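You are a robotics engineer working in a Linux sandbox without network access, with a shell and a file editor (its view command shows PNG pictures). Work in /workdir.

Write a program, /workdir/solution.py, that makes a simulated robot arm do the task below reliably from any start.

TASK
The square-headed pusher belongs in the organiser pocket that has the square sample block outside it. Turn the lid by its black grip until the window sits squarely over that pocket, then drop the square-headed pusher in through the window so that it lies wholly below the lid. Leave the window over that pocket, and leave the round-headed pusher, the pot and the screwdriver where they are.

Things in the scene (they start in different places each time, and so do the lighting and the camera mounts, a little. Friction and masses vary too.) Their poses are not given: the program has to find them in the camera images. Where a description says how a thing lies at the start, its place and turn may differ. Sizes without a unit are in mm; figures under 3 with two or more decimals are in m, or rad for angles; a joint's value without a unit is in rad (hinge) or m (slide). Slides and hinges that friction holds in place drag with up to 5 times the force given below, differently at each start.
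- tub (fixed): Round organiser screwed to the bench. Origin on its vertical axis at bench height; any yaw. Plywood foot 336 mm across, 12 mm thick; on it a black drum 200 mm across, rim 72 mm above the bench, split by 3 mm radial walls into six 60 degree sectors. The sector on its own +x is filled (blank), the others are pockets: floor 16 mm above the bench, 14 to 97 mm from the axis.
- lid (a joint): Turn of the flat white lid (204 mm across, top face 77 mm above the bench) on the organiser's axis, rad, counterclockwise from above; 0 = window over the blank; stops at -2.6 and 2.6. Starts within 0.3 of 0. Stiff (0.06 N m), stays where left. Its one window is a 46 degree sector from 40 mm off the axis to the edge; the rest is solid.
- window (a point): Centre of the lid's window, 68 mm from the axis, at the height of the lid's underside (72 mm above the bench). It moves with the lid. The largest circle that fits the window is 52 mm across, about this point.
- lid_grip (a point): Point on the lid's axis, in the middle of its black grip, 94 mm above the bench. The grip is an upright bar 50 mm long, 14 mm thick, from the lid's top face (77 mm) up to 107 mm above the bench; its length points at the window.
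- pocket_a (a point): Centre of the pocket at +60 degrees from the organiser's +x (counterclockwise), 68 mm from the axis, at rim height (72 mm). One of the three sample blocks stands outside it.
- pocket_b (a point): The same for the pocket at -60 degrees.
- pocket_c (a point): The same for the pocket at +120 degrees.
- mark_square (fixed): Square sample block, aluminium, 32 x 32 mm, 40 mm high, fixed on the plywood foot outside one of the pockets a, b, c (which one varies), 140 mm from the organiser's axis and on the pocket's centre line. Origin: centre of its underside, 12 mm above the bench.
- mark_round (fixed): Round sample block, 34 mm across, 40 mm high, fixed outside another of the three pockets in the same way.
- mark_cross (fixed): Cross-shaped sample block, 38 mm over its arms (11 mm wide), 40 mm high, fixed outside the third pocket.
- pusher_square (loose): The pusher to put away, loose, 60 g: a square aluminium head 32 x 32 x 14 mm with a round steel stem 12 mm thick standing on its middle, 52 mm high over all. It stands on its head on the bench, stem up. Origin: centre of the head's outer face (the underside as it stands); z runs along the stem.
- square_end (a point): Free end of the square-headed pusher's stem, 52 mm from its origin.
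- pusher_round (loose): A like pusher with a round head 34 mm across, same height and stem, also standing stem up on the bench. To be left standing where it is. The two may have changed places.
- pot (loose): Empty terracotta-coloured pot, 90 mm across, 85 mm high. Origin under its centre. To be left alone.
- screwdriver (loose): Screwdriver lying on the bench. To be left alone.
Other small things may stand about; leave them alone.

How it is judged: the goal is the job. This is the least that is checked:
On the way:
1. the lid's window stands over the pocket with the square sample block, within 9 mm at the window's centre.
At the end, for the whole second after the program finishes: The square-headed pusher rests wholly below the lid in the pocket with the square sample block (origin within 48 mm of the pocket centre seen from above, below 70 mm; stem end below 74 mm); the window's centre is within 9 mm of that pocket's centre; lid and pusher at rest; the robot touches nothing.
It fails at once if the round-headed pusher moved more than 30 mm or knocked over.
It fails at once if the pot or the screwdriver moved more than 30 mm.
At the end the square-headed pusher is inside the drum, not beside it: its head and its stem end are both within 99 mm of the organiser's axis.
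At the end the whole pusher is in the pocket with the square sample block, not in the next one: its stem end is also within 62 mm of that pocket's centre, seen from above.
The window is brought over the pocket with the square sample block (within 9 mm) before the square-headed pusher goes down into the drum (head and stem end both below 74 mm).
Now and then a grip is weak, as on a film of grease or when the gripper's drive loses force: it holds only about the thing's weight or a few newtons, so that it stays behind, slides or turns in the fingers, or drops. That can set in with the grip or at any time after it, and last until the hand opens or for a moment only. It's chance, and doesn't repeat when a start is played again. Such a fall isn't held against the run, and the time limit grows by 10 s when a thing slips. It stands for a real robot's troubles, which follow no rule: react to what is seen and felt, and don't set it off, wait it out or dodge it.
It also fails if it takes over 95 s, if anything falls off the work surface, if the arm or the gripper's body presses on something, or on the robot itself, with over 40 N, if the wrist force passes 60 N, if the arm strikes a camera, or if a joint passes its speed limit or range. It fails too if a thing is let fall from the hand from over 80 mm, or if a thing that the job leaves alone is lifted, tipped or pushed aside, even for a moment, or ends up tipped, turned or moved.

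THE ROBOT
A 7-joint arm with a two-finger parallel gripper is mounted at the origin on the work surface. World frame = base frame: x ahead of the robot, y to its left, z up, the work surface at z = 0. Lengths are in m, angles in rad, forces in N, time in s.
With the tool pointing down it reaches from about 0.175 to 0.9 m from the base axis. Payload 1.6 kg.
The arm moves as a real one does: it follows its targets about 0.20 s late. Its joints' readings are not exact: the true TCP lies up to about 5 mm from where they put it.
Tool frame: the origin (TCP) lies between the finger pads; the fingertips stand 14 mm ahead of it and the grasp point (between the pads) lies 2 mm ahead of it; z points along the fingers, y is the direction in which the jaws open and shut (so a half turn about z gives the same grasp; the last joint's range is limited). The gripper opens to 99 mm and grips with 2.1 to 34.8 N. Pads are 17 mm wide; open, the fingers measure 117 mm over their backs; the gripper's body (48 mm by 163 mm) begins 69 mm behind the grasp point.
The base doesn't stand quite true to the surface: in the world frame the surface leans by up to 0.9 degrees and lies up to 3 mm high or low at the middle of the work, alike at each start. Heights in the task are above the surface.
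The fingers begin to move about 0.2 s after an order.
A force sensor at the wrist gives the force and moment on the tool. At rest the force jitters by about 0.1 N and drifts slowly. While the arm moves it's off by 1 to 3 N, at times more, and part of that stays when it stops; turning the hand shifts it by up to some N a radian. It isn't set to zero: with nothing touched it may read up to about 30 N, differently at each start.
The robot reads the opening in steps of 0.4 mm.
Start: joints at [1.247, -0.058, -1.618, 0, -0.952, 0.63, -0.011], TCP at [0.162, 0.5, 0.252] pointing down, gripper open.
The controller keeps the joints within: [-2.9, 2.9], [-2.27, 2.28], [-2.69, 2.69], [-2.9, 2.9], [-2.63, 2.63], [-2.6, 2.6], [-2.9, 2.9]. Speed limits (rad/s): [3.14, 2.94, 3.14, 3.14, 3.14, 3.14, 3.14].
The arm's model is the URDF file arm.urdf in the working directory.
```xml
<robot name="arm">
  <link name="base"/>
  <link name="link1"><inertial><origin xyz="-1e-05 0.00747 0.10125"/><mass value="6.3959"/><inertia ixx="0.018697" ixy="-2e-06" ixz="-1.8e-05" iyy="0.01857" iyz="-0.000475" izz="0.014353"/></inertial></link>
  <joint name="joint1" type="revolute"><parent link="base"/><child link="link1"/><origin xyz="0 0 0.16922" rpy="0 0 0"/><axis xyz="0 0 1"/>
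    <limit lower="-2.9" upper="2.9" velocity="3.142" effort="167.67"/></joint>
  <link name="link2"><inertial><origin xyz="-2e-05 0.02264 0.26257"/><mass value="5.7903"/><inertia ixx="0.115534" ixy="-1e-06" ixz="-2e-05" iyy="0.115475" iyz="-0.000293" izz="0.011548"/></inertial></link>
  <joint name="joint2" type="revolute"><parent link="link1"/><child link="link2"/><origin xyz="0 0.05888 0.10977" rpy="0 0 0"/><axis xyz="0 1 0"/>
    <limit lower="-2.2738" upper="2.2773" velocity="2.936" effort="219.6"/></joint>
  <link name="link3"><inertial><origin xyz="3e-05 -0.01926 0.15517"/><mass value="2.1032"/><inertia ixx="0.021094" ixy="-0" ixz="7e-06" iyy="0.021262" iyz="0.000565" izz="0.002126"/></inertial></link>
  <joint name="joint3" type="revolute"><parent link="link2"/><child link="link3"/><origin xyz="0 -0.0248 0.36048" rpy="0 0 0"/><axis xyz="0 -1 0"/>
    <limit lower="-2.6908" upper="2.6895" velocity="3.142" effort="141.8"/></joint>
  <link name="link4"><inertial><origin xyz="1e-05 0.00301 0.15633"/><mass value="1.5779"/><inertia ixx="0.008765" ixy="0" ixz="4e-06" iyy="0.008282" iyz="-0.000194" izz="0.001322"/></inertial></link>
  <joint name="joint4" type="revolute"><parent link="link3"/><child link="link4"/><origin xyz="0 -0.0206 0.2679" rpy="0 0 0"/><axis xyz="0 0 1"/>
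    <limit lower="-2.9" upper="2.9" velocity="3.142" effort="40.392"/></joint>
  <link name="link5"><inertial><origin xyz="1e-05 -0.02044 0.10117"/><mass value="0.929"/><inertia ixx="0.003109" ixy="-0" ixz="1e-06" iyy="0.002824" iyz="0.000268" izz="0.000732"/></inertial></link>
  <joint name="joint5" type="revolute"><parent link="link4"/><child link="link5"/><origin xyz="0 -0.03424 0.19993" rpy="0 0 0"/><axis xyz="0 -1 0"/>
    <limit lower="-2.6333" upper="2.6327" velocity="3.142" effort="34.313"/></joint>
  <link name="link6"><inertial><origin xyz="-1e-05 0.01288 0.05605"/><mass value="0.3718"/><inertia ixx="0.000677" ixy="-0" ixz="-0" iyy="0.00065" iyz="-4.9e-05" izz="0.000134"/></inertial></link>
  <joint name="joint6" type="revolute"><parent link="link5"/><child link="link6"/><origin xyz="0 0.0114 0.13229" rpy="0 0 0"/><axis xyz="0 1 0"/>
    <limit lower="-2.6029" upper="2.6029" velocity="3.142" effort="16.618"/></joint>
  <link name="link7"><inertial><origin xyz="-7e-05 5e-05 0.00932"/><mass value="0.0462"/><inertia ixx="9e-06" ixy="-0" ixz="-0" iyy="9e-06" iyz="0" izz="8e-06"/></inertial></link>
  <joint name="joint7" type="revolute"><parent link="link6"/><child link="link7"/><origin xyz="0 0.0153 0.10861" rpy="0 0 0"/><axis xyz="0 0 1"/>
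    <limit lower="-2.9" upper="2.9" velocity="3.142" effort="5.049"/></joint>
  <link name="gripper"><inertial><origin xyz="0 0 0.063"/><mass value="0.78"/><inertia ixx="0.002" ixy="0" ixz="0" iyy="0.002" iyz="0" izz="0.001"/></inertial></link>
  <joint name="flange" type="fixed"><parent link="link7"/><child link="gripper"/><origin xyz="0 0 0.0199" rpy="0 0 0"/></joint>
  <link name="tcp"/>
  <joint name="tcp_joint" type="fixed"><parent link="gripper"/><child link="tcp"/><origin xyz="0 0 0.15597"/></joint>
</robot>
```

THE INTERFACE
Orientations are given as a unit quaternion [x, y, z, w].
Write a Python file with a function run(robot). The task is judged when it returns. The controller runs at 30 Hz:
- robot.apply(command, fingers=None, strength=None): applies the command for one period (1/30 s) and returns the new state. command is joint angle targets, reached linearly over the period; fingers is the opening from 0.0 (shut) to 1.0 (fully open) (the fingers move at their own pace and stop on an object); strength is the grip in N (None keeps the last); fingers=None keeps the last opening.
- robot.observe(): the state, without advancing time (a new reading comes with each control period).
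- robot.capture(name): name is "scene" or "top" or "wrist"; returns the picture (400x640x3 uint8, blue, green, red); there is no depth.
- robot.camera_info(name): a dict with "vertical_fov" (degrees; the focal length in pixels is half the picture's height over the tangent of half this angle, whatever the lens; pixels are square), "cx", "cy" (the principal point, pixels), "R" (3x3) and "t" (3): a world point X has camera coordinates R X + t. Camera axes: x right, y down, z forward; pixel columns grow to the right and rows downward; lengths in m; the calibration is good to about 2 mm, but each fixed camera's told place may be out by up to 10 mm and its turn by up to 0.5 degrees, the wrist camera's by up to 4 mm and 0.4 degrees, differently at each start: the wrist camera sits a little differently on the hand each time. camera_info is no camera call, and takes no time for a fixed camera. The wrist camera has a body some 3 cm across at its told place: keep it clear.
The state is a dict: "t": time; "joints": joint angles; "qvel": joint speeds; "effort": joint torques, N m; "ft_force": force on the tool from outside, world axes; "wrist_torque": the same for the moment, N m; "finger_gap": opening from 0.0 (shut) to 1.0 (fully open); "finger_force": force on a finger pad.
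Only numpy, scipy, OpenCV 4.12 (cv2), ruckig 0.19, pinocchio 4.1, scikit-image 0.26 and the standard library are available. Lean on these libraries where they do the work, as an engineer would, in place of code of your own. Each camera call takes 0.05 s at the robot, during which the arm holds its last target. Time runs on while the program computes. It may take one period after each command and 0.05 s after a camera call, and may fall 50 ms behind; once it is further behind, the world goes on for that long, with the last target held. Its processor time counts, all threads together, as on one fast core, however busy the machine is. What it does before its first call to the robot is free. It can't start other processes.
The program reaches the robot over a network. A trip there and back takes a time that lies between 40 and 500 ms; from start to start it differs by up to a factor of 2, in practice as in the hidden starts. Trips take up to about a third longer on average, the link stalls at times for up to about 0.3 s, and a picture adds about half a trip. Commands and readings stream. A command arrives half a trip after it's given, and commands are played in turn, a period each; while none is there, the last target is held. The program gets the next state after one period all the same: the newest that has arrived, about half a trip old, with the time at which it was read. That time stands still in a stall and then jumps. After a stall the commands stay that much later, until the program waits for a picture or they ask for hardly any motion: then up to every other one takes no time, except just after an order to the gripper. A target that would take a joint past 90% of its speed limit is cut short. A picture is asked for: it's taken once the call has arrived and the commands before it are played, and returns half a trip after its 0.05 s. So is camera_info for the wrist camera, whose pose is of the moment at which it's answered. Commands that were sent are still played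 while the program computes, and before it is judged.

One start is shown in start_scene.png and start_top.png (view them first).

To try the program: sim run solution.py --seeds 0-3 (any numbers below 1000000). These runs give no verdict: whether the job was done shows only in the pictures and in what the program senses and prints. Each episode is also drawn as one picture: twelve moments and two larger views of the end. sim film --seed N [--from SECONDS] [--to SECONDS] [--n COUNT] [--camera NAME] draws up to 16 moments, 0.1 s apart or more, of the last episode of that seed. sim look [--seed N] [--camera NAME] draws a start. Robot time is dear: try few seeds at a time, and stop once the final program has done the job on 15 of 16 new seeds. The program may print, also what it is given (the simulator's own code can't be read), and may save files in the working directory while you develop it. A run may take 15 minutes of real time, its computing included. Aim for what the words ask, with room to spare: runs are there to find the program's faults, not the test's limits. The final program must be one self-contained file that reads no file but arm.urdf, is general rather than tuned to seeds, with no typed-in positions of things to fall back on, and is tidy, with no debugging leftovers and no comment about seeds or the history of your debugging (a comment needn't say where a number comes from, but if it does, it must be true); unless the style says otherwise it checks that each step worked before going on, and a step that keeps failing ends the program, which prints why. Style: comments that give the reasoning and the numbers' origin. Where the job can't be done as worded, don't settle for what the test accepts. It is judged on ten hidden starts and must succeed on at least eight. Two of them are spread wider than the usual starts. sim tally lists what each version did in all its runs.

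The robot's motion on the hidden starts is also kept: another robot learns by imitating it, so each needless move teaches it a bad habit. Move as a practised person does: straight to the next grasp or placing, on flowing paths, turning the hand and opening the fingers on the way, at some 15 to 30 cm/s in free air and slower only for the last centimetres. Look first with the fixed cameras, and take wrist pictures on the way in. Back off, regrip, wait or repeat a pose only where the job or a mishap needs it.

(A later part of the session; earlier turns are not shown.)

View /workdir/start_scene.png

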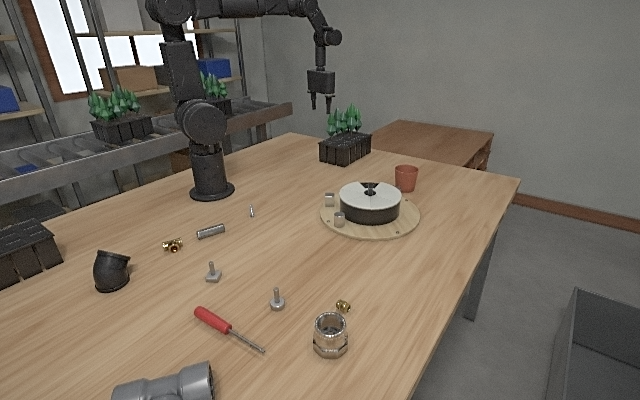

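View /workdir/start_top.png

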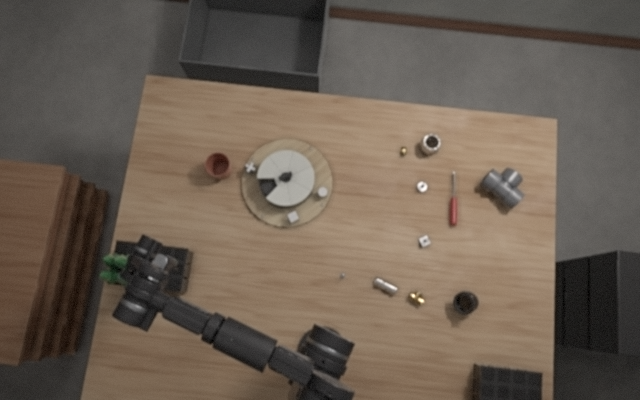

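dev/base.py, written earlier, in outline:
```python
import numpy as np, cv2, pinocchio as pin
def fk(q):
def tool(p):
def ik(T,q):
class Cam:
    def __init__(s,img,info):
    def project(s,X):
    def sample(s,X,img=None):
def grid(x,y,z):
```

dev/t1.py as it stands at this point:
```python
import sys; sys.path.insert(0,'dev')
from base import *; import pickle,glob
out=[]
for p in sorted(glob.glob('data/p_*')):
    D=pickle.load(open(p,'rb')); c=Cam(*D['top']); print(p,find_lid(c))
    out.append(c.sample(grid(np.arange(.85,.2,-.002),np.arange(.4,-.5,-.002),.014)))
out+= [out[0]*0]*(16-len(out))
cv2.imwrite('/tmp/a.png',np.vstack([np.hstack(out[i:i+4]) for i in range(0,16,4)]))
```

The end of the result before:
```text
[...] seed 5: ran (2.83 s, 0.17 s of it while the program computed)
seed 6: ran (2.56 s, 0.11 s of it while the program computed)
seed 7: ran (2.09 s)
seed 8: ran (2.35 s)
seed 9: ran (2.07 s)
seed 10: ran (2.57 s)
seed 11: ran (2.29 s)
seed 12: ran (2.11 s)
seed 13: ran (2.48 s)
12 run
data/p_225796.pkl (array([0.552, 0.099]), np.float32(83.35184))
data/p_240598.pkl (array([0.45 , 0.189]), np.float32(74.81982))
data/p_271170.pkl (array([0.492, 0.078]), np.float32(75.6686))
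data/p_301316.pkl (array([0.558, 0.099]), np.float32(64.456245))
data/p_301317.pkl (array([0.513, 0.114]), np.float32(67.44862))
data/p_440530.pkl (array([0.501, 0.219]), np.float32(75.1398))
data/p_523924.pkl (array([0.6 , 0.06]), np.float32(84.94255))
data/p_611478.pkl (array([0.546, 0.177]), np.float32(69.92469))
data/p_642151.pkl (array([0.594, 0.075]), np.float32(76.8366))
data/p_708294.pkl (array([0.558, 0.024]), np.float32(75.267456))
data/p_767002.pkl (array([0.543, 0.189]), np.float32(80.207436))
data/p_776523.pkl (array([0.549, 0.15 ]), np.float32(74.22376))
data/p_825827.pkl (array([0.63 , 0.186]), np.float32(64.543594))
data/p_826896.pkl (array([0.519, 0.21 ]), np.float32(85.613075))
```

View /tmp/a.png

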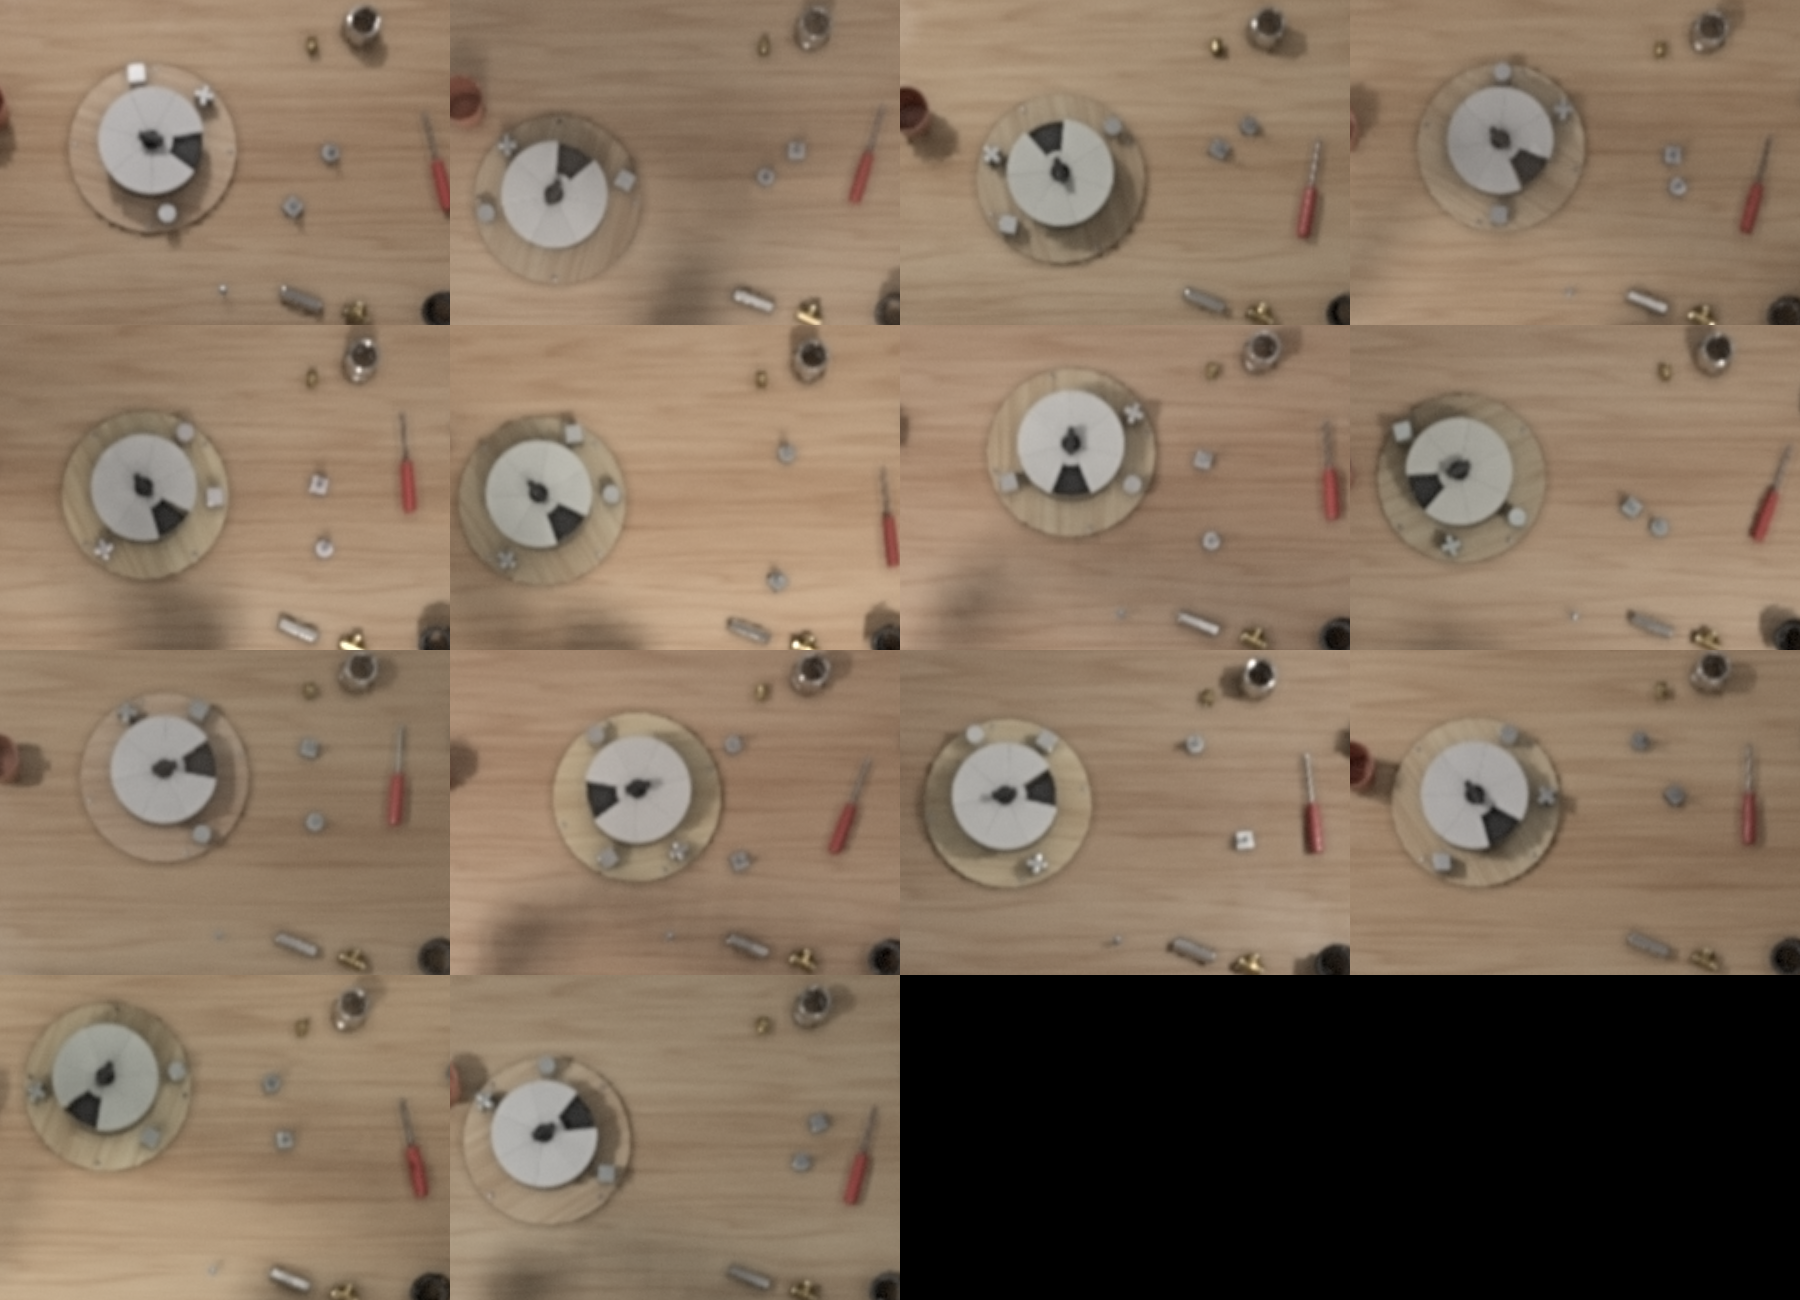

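```bash
cd /workdir; cat >> dev/base.py <<'E'
def grey(im):
    im=im.astype(np.float32)+1
    return (im[...,0]-.5*(im[...,1]+im[...,2]))/im.mean(-1)
def find_pushers(top,lid):
    xs=np.arange(.2,.85,.002); ys=np.arange(-.6,.6,.002); G=grid(xs,ys,.014)
    g=grey(top.sample(G))
    r=np.hypot(*np.mgrid[-16:17,-16:17])*.002
    a=r<.016; b=(r>.024)&(r<.032); k=a/a.sum()-b/b.sum()
    sc=cv2.filter2D(g,-1,k.astype(np.float32)); sc[np.linalg.norm(G[...,:2]-lid,axis=-1)<.175]=0
    out=[]
    for _ in range(6):
        i,j=np.unravel_index(sc.argmax(),sc.shape); out.append((xs[i],ys[j],sc[i,j])); sc[np.linalg.norm(G[...,:2]-G[i,j,:2],axis=-1)<.035]=0
    return np.array(out)
E
cat > dev/t1.py <<'E'
import sys; sys.path.insert(0,'dev')
from base import *; import pickle,glob
np.set_printoptions(precision=3,suppress=True,linewidth=200)
for p in sorted(glob.glob('data/p_*')):
    D=pickle.load(open(p,'rb')); c=Cam(*D['top']); print(find_pushers(c,find_lid(c)[0]).ravel())
E
python3 dev/t1.py
cat dev/base.py > dev/gather.py; cat >> dev/gather.py <<'E'
import pickle
def run(robot):
    d={n:(robot.capture(n),robot.camera_info(n)) for n in ('top','scene')}
    top=Cam(*d['top']); lid=find_lid(top)[0]; P=find_pushers(top,lid)
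    q=robot.observe()['joints'].copy(); T=fk(q); p=np.r_[T[:3,3],np.arctan2(T[1,0],T[0,0])]
    if p[3]>0: p[3]-=2*np.pi
    log=[]; shots=[]
    def go(t,fing=None):
        nonlocal q,p
        t=np.array(t); n=int(max(np.linalg.norm(t[:3]-p[:3])/.28,abs(t[3]-p[3])/1.6,.2)/DT)+1
        path=np.vstack([[p]*14,np.linspace(p,t,n),[t]*24]); w=np.hanning(15); w/=w.sum()
        path=np.stack([np.convolve(path[:,i],w,'valid') for i in range(4)],1)
        for x in path:
            q=ik(tool(x),q); s=robot.apply(q,fingers=fing); log.append((q.copy(),s))
        p=t
        im=robot.capture('wrist'); s=robot.observe(); info=robot.camera_info('wrist'); s2=robot.observe()
        shots.append(dict(img=im,info=info,s=s,s2=s2,q=q.copy()))
    y0=np.arctan2(lid[1],lid[0])-np.pi
    go([*lid,.25,y0+1.6],.4)
    go([*lid,.2,y0])
    go([*lid,.2,y0-1.6])
    go([*lid,.14,y0-1.6],.25)
    go([*lid,.14,y0],1.)
    P=P[(P[:,0]>.35)&(P[:,0]<.7)&(P[:,1]<0)&(P[:,1]>-.38)]
    go([*P[0,:2],.17,y0-.5],.4)
    go([*P[0,:2],.11,y0-1.5],.12)
    d.update(log=log,shots=shots,lid=lid,P=P)
    pickle.dump(d,open('/workdir/data/g_%d.pkl'%int(abs(d['top'][1]['t'][0])*1e7),'wb'))
E
sim run dev/gather.py --seeds 0-3
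```

```text
[ 0.546 -0.26   0.197  0.438 -0.184  0.196  0.2    0.528  0.114  0.8   -0.352  0.114  0.272  0.532  0.113  0.246 -0.222  0.107]
[ 0.548 -0.292  0.169  0.498 -0.23   0.16   0.256 -0.186  0.113  0.242 -0.224  0.103  0.67  -0.546  0.096  0.772 -0.318  0.079]
[ 0.552 -0.238  0.189  0.6   -0.298  0.16   0.622  0.386  0.143  0.202  0.52   0.108  0.268  0.52   0.102  0.244 -0.228  0.099]
[ 0.54  -0.244  0.205  0.478 -0.254  0.197  0.238 -0.216  0.138  0.24   0.598  0.131  0.254 -0.174  0.115  0.658 -0.532  0.112]
[ 0.53  -0.238  0.199  0.402 -0.248  0.189  0.2   -0.296  0.17   0.758 -0.316  0.124  0.232 -0.212  0.114  0.246 -0.178  0.109]
[ 0.594 -0.272  0.157  0.338 -0.256  0.152  0.2   -0.296  0.137  0.216 -0.458  0.12   0.688 -0.56   0.104  0.658 -0.538  0.102]
[ 0.58  -0.206  0.191  0.418 -0.222  0.191  0.246 -0.218  0.124  0.262 -0.176  0.1    0.278  0.532  0.1    0.24   0.53   0.099]
[ 0.486 -0.164  0.191  0.446 -0.218  0.17   0.23  -0.46   0.126  0.67  -0.548  0.108  0.698 -0.57   0.091  0.594  0.394  0.09 ]
[ 0.506 -0.228  0.196  0.654 -0.216  0.159  0.2    0.54   0.122  0.244  0.598  0.122  0.254 -0.214  0.111  0.266  0.536  0.108]
[ 0.662 -0.166  0.17   0.428 -0.178  0.163  0.252 -0.218  0.126  0.256  0.53   0.118  0.22   0.532  0.111  0.292  0.532  0.108]
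[ 0.47  -0.288  0.182  0.202 -0.446  0.17   0.662 -0.19   0.163  0.82  -0.302  0.122  0.672 -0.532  0.116  0.262 -0.168  0.099]
[ 0.56  -0.25   0.191  0.67  -0.178  0.156  0.286  0.532  0.125  0.2   -0.466  0.115  0.254 -0.218  0.106  0.27  -0.178  0.104]
[ 0.52  -0.168  0.182  0.634 -0.142  0.148  0.234 -0.2    0.132  0.25  -0.158  0.121  0.27   0.55   0.118  0.2    0.548  0.106]
[ 0.554 -0.336  0.183  0.478 -0.302  0.179  0.2    0.528  0.114  0.276  0.528  0.111  0.238 -0.218  0.11   0.204 -0.448  0.101]
seed 0: ran (18.42 s, 0.5 s of it while the program computed)
  peaks (forces smoothed over 0.04 s; joint_speed as a share of its limit): {'wrist_N': 0.82, 'joint_speed': 0.53}
seed 1: ran (19.41 s, 0.31 s of it while the program computed)
  peaks (forces smoothed over 0.04 s; joint_speed as a share of its limit): {'wrist_N': 0.81, 'joint_speed': 0.51}
seed 2: ran (19.11 s, 0.41 s of it while the program computed)
  peaks (forces smoothed over 0.04 s; joint_speed as a share of its limit): {'wrist_N': 0.82, 'joint_speed': 0.52}
seed 3: ran (17.37 s, 0.22 s of it while the program computed)
  peaks (forces smoothed over 0.04 s; joint_speed as a share of its limit): {'wrist_N': 0.82, 'joint_speed': 0.52}
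seed 0 drawn, picture: /workdir/pics/film_18_0.png
seed 1 drawn, picture: /workdir/pics/film_18_1.png
seed 2 drawn, picture: /workdir/pics/film_18_2.png
seed 3 drawn, picture: /workdir/pics/film_18_3.png
4 run
```

```bash
cd /workdir; cat > dev/t2.py <<'E'
import sys; sys.path.insert(0,'dev')
from base import *; import pickle,glob
np.set_printoptions(precision=4,suppress=True,linewidth=200)
for n,p in enumerate(sorted(glob.glob('data/g_*'))):
    D=pickle.load(open(p,'rb')); ims=[s['img'] for s in D['shots']]; ims+=[ims[0]*0]*2
    cv2.imwrite(f'/tmp/g{n}.png',np.vstack([np.hstack(ims[i:i+3]) for i in (0,3,6)]))
    print(p)
    for s in D['shots']:
        c=s['info']; C=np.eye(4); C[:3,:3]=c['R'];C[:3,3]=c['t']; M=np.linalg.inv(C@fk(s['s2']['joints']))
        print(M[:3,3],pin.log3(M[:3,:3]),(fk(s['s']['joints'])-fk(s['q']))[:3,3]*1e3,(fk(s['s2']['joints'])-fk(s['q']))[:3,3]*1e3,s['s']['finger_gap'],s['s']['ft_force'])
for q,s in D['log'][40:125:2]: print(round(s['t'],3),(fk(s['joints'])-fk(q))[:3,3]*1e3,s['ft_force'],s['wrist_torque'],round(s['finger_gap'],3))
E
python3 dev/t2.py
```

View /tmp/g0.png

View /tmp/g3.png

View /workdir/pics/film_18_0.png

```text
data/g_271170.pkl
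[-0.0814 -0.0053 -0.1355] [-0.2392  0.2379 -1.557 ] [-0.3709  0.5642  0.473 ] [-0.2189  0.3392  0.1622] 0.400453995157385 [ 1.9694  0.3648 -0.1334]
[-0.0814 -0.0053 -0.1355] [-0.2392  0.2379 -1.5571] [0.1321 0.0433 0.1984] [0.0677 0.0364 0.094 ] 0.400453995157385 [ 3.3063 -1.535   0.2159]
[-0.0814 -0.0053 -0.1355] [-0.2392  0.2379 -1.557 ] [0.0036 0.0221 0.0093] [-0.0004  0.0253  0.0047] 0.400453995157385 [ 1.1444 -2.3513  0.2229]
[-0.0814 -0.0053 -0.1355] [-0.2392  0.2379 -1.557 ] [0.312  0.0237 0.5007] [0.1785 0.0036 0.2841] 0.24978813559322033 [ 0.8302 -2.3947  0.1818]
[-0.0814 -0.0053 -0.1355] [-0.2392  0.2379 -1.557 ] [ 0.0403 -0.0145  0.1092] [ 0.037  -0.0139  0.1033] 0.9991525423728813 [ 2.8686 -1.5578  0.0273]
[-0.0814 -0.0053 -0.1355] [-0.2392  0.2379 -1.5571] [0.0648 0.7254 0.7149] [0.0293 0.3684 0.3316] 0.400453995157385 [ 2.4052 -2.2026  0.3438]
[-0.0814 -0.0053 -0.1355] [-0.2392  0.2379 -1.557 ] [ 0.1379 -0.0761  0.4233] [ 0.084  -0.0544  0.2202] 0.11894673123486683 [ 1.5679 -2.7144 -0.0164]
data/g_523924.pkl
[-0.0814 -0.0053 -0.1355] [-0.2392  0.2379 -1.557 ] [-0.368   0.6136  0.8838] [-0.1832  0.2688  0.174 ] 0.400453995157385 [-0.3355  5.6435 -9.5417]
[-0.0814 -0.0053 -0.1355] [-0.2392  0.2379 -1.557 ] [0.0215 0.0285 0.122 ] [0.0053 0.0255 0.0419] 0.400453995157385 [ 8.7418  0.1563 -9.0183]
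[-0.0814 -0.0053 -0.1355] [-0.2392  0.2379 -1.557 ] [-0.0037  0.0219 -0.0124] [-0.001   0.0218 -0.0081] 0.400453995157385 [ 2.644  -8.6238 -9.1556]
[-0.0814 -0.0053 -0.1355] [-0.2392  0.2379 -1.557 ] [0.3222 0.0077 0.5029] [ 0.1679 -0.0109  0.2607] 0.24978813559322033 [ 2.988  -8.7377 -9.1449]
[-0.0814 -0.0053 -0.1355] [-0.2392  0.2379 -1.557 ] [ 0.03   -0.0208  0.0877] [ 0.0284 -0.0194  0.0872] 0.9991525423728813 [ 8.5259  0.2335 -9.4341]
[-0.0814 -0.0053 -0.1355] [-0.2392  0.2379 -1.5571] [0.097  0.666  0.1691] [0.0184 0.2823 0.0132] 0.400453995157385 [ 8.4099 -3.4863 -9.0715]
[-0.0814 -0.0053 -0.1355] [-0.2392  0.2379 -1.557 ] [ 0.0683 -0.0456  0.1862] [ 0.0193 -0.0299  0.0668] 0.11894673123486683 [ 3.7699 -8.5786 -9.1222]
data/g_776523.pkl
[-0.0814 -0.0053 -0.1355] [-0.2392  0.2379 -1.5571] [-0.2887  0.5051  0.5897] [-0.1151  0.1793  0.0632] 0.400453995157385 [-0.0025 -1.1445 -8.0784]
[-0.0814 -0.0053 -0.1355] [-0.2392  0.2379 -1.557 ] [0.018  0.0255 0.1331] [0.0032 0.0243 0.0449] 0.400453995157385 [-1.5973 -3.3024 -8.0888]
[-0.0814 -0.0053 -0.1355] [-0.2392  0.2379 -1.557 ] [-0.0042  0.0187 -0.0123] [-0.0064  0.0222 -0.0097] 0.400453995157385 [-3.6004 -1.5612 -8.0325]
[-0.0814 -0.0053 -0.1355] [-0.2392  0.2379 -1.557 ] [0.3378 0.0576 0.7231] [0.1595 0.008  0.3234] 0.24978813559322033 [-3.6762 -1.0601 -7.7197]
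[-0.0814 -0.0053 -0.1355] [-0.2392  0.2379 -1.557 ] [ 0.0154 -0.0315  0.0102] [ 0.0152 -0.0276  0.0107] 0.9991525423728813 [-1.5681 -2.9628 -7.8303]
[-0.0814 -0.0053 -0.1355] [-0.2392  0.2379 -1.557 ] [0.0994 0.6898 0.4557] [-0.0043  0.2562  0.0499] 0.400453995157385 [-2.5536 -3.0515 -7.6608]
[-0.0814 -0.0053 -0.1355] [-0.2392  0.2379 -1.557 ] [ 0.0586 -0.0158  0.1531] [ 0.0324 -0.0044  0.078 ] 0.11894673123486683 [-3.6901 -1.56   -8.1216]
data/g_825827.pkl
[-0.0814 -0.0053 -0.1355] [-0.2392  0.2379 -1.557 ] [-0.4361  0.5224  1.0142] [-0.1823  0.1787  0.142 ] 0.400453995157385 [ 2.7183 -2.8027 -2.3253]
[-0.0814 -0.0053 -0.1355] [-0.2392  0.2379 -1.557 ] [0.0081 0.0274 0.0989] [-0.0041  0.0214  0.0121] 0.400453995157385 [-4.0459 -5.7592 -2.0516]
[-0.0814 -0.0053 -0.1355] [-0.2392  0.2379 -1.557 ] [-0.0093  0.0219 -0.0297] [-0.0094  0.0199 -0.0291] 0.400453995157385 [-6.6713  0.5316 -2.3602]
[-0.0814 -0.0053 -0.1355] [-0.2392  0.2379 -1.557 ] [0.2317 0.0362 0.3611] [0.101  0.0006 0.1514] 0.24978813559322033 [-6.622   0.4048 -2.4445]
[-0.0814 -0.0053 -0.1355] [-0.2392  0.2379 -1.557 ] [ 0.0218 -0.0286  0.0516] [ 0.022  -0.024   0.0538] 0.9991525423728813 [-3.6182 -6.097  -2.1933]
[-0.0814 -0.0053 -0.1355] [-0.2392  0.2379 -1.5571] [ 0.1117  0.5348 -0.0902] [ 0.0395  0.1483 -0.0178] 0.400453995157385 [-5.4554 -4.5119 -2.7843]
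[-0.0814 -0.0053 -0.1355] [-0.2392  0.2379 -1.557 ] [ 0.0657 -0.0108  0.1493] [ 0.0308 -0.0003  0.0643] 0.11894673123486683 [-6.7422 -0.0749 -2.1864]
2.325 [-98.0152  65.7332   0.5301] [ 2.3752 -4.2332 -1.3339] [ 0.0111 -0.0195  0.0403] 0.4
2.383 [-100.1173   66.9414    0.5521] [ 2.1318 -3.8923 -1.187 ] [ 0.023  -0.015   0.0469] 0.4
2.45 [-100.1585   66.9729    0.5846] [ 1.3372 -6.1495 -1.6454] [ 0.0157 -0.0267  0.0524] 0.4
2.5 [-104.0833   69.613     0.6146] [ 3.1242 -3.0231 -1.965 ] [ 0.0188 -0.0224  0.0545] 0.4
2.583 [-100.2329   67.0289    0.5971] [ 2.3732 -2.2618 -2.5983] [ 0.0117 -0.0167  0.0474] 0.4
2.65 [-100.2871   67.0562    0.5943] [ 2.7319 -3.4715 -0.8599] [-0.0026 -0.031   0.0473] 0.4
2.725 [-98.9559  66.1365   0.5356] [ 2.6886 -6.1325 -0.9154] [ 0.0241 -0.0205  0.0442] 0.4
2.783 [-101.5332   67.7958    0.535 ] [ 1.8413 -3.5177  0.6973] [ 0.0243 -0.0282  0.0454] 0.4
2.858 [-100.085    66.8233    0.6027] [ 3.2042 -3.0349 -3.4913] [ 0.0266 -0.0115  0.0471] 0.4
2.908 [-104.155    69.5697    0.6773] [ 1.5253 -4.424  -2.7048] [ 0.0125 -0.0251  0.0536] 0.4
2.975 [-104.2181   69.7079    0.7223] [-0.222  -3.6266 -2.9671] [ 0.0258 -0.0067  0.0486] 0.4
3.042 [-104.0304   69.827     0.7734] [ 1.659  -5.4053 -3.338 ] [ 0.0163 -0.0167  0.0575] 0.4
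3.125 [-98.9604  66.7218   0.8156] [ 2.3306 -4.7603 -0.9077] [ 0.0232 -0.0199  0.0457] 0.4
3.183 [-97.2747  65.5717   0.8148] [ 2.2248 -3.7388 -2.7849] [ 0.0274 -0.0066  0.046 ] 0.4
3.25 [-89.4879  60.3468   0.794 ] [ 2.9241 -1.5289 -4.1084] [ 0.0181 -0.0185  0.0449] 0.4
3.317 [-77.5423  52.3526   0.7698] [ 1.8024 -3.2329 -3.7764] [ 0.0179 -0.0248  0.0499] 0.4
3.375 [-64.8496  43.8667   0.7431] [ 1.7259 -3.938  -3.5019] [ 0.0191 -0.023   0.0499] 0.4
3.442 [-49.4438  33.5848   0.6635] [ 3.4775 -3.8547  0.2624] [ 0.0228 -0.031   0.0382] 0.4
3.517 [-33.0225  22.6257   0.3653] [-0.7572 -3.7596 -1.9667] [-0.0076 -0.0477  0.0387] 0.4
3.583 [-20.5921  14.2502  -0.2302] [ 2.3761 -4.0157 -4.3411] [-0.0067 -0.0584  0.0374] 0.4
3.65 [-11.363    7.8698  -1.0312] [ 3.431  -3.1396 -4.4188] [ 0.0017 -0.0619  0.0425] 0.4
3.725 [-5.2512  3.4032 -1.711 ] [ 3.9361 -2.6417 -3.4788] [ 0.0017 -0.0431  0.0379] 0.4
3.783 [-3.0435  1.6872 -1.6613] [ 3.2281 -2.3696 -2.454 ] [ 0.0202 -0.0399  0.0391] 0.4
4.417 [-0.1344  0.1232  0.054 ] [ 2.6934 -2.7631 -2.1897] [ 0.0335 -0.0085  0.0371] 0.4
4.483 [-0.0905  0.085   0.0902] [ 2.4274 -2.6127 -2.3196] [ 0.0252 -0.0108  0.0408] 0.4
4.542 [-0.0602  0.0579  0.5326] [ 2.3813 -2.6574 -2.4931] [ 0.0278 -0.0095  0.036 ] 0.4
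4.608 [-0.0373  0.0443  1.7424] [ 2.4949 -2.6099 -2.6143] [ 0.0277 -0.0031  0.0377] 0.4
4.667 [-0.0257  0.0351  3.8729] [ 2.426  -2.8241 -2.4335] [ 0.0288 -0.0059  0.0473] 0.4
4.758 [-0.0194  0.0276  6.7508] [ 2.7024 -2.7867 -2.4746] [ 0.035  -0.0167  0.0386] 0.4
4.825 [-0.0196  0.0202 10.0054] [ 2.6233 -2.4542 -2.6845] [ 0.0214 -0.0097  0.0447] 0.4
4.883 [-0.0188  0.0194 13.3338] [ 2.5657 -2.952  -2.4882] [ 0.0208 -0.0099  0.0392] 0.4
4.908 [-0.0211  0.0179 16.6157] [ 2.2771 -2.8695 -2.3945] [ 0.0187 -0.0121  0.0417] 0.4
5.008 [ 0.2085  0.0836 18.575 ] [ 1.6972 -3.2427 -1.5942] [ 0.0335 -0.0207  0.0506] 0.4
5.083 [ 0.2174  0.0845 19.5413] [ 1.4038 -2.5758 -2.2503] [ 0.0194 -0.0213  0.0506] 0.4
5.142 [ 0.1523  0.0673 20.4483] [ 2.6249 -4.5622 -1.6532] [ 0.0219 -0.0192  0.0564] 0.4
5.208 [ 0.027   0.0335 20.7497] [ 2.2165 -3.7784 -2.7303] [ 0.0127 -0.0241  0.059 ] 0.4
5.275 [-0.0784  0.003  21.1034] [ 2.1852 -5.2929 -3.0089] [ 0.0153 -0.0197  0.0455] 0.4
5.333 [-0.0598  0.0099 21.8948] [ 0.3673 -5.4362 -2.3514] [ 0.0144 -0.0195  0.0632] 0.4
5.408 [-0.0074  0.0213 21.8296] [ 0.0929 -5.7174 -4.1389] [ 0.003  -0.0251  0.0644] 0.4
5.475 [-0.0145  0.0202 21.905 ] [ 0.5861 -5.5718 -2.2032] [-0.0036 -0.0394  0.0556] 0.4
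5.55 [-0.0398  0.0121 21.1381] [ 1.6917 -6.2313 -1.2512] [ 0.0014 -0.0293  0.0681] 0.4
5.617 [-0.0454  0.0111 20.0466] [-0.7118 -4.3974 -2.5755] [ 0.0006 -0.0297  0.0784] 0.4
5.683 [-0.0349  0.0137 18.0695] [-0.5597 -5.5914 -3.7036] [-0.0113 -0.0345  0.0773] 0.4
```

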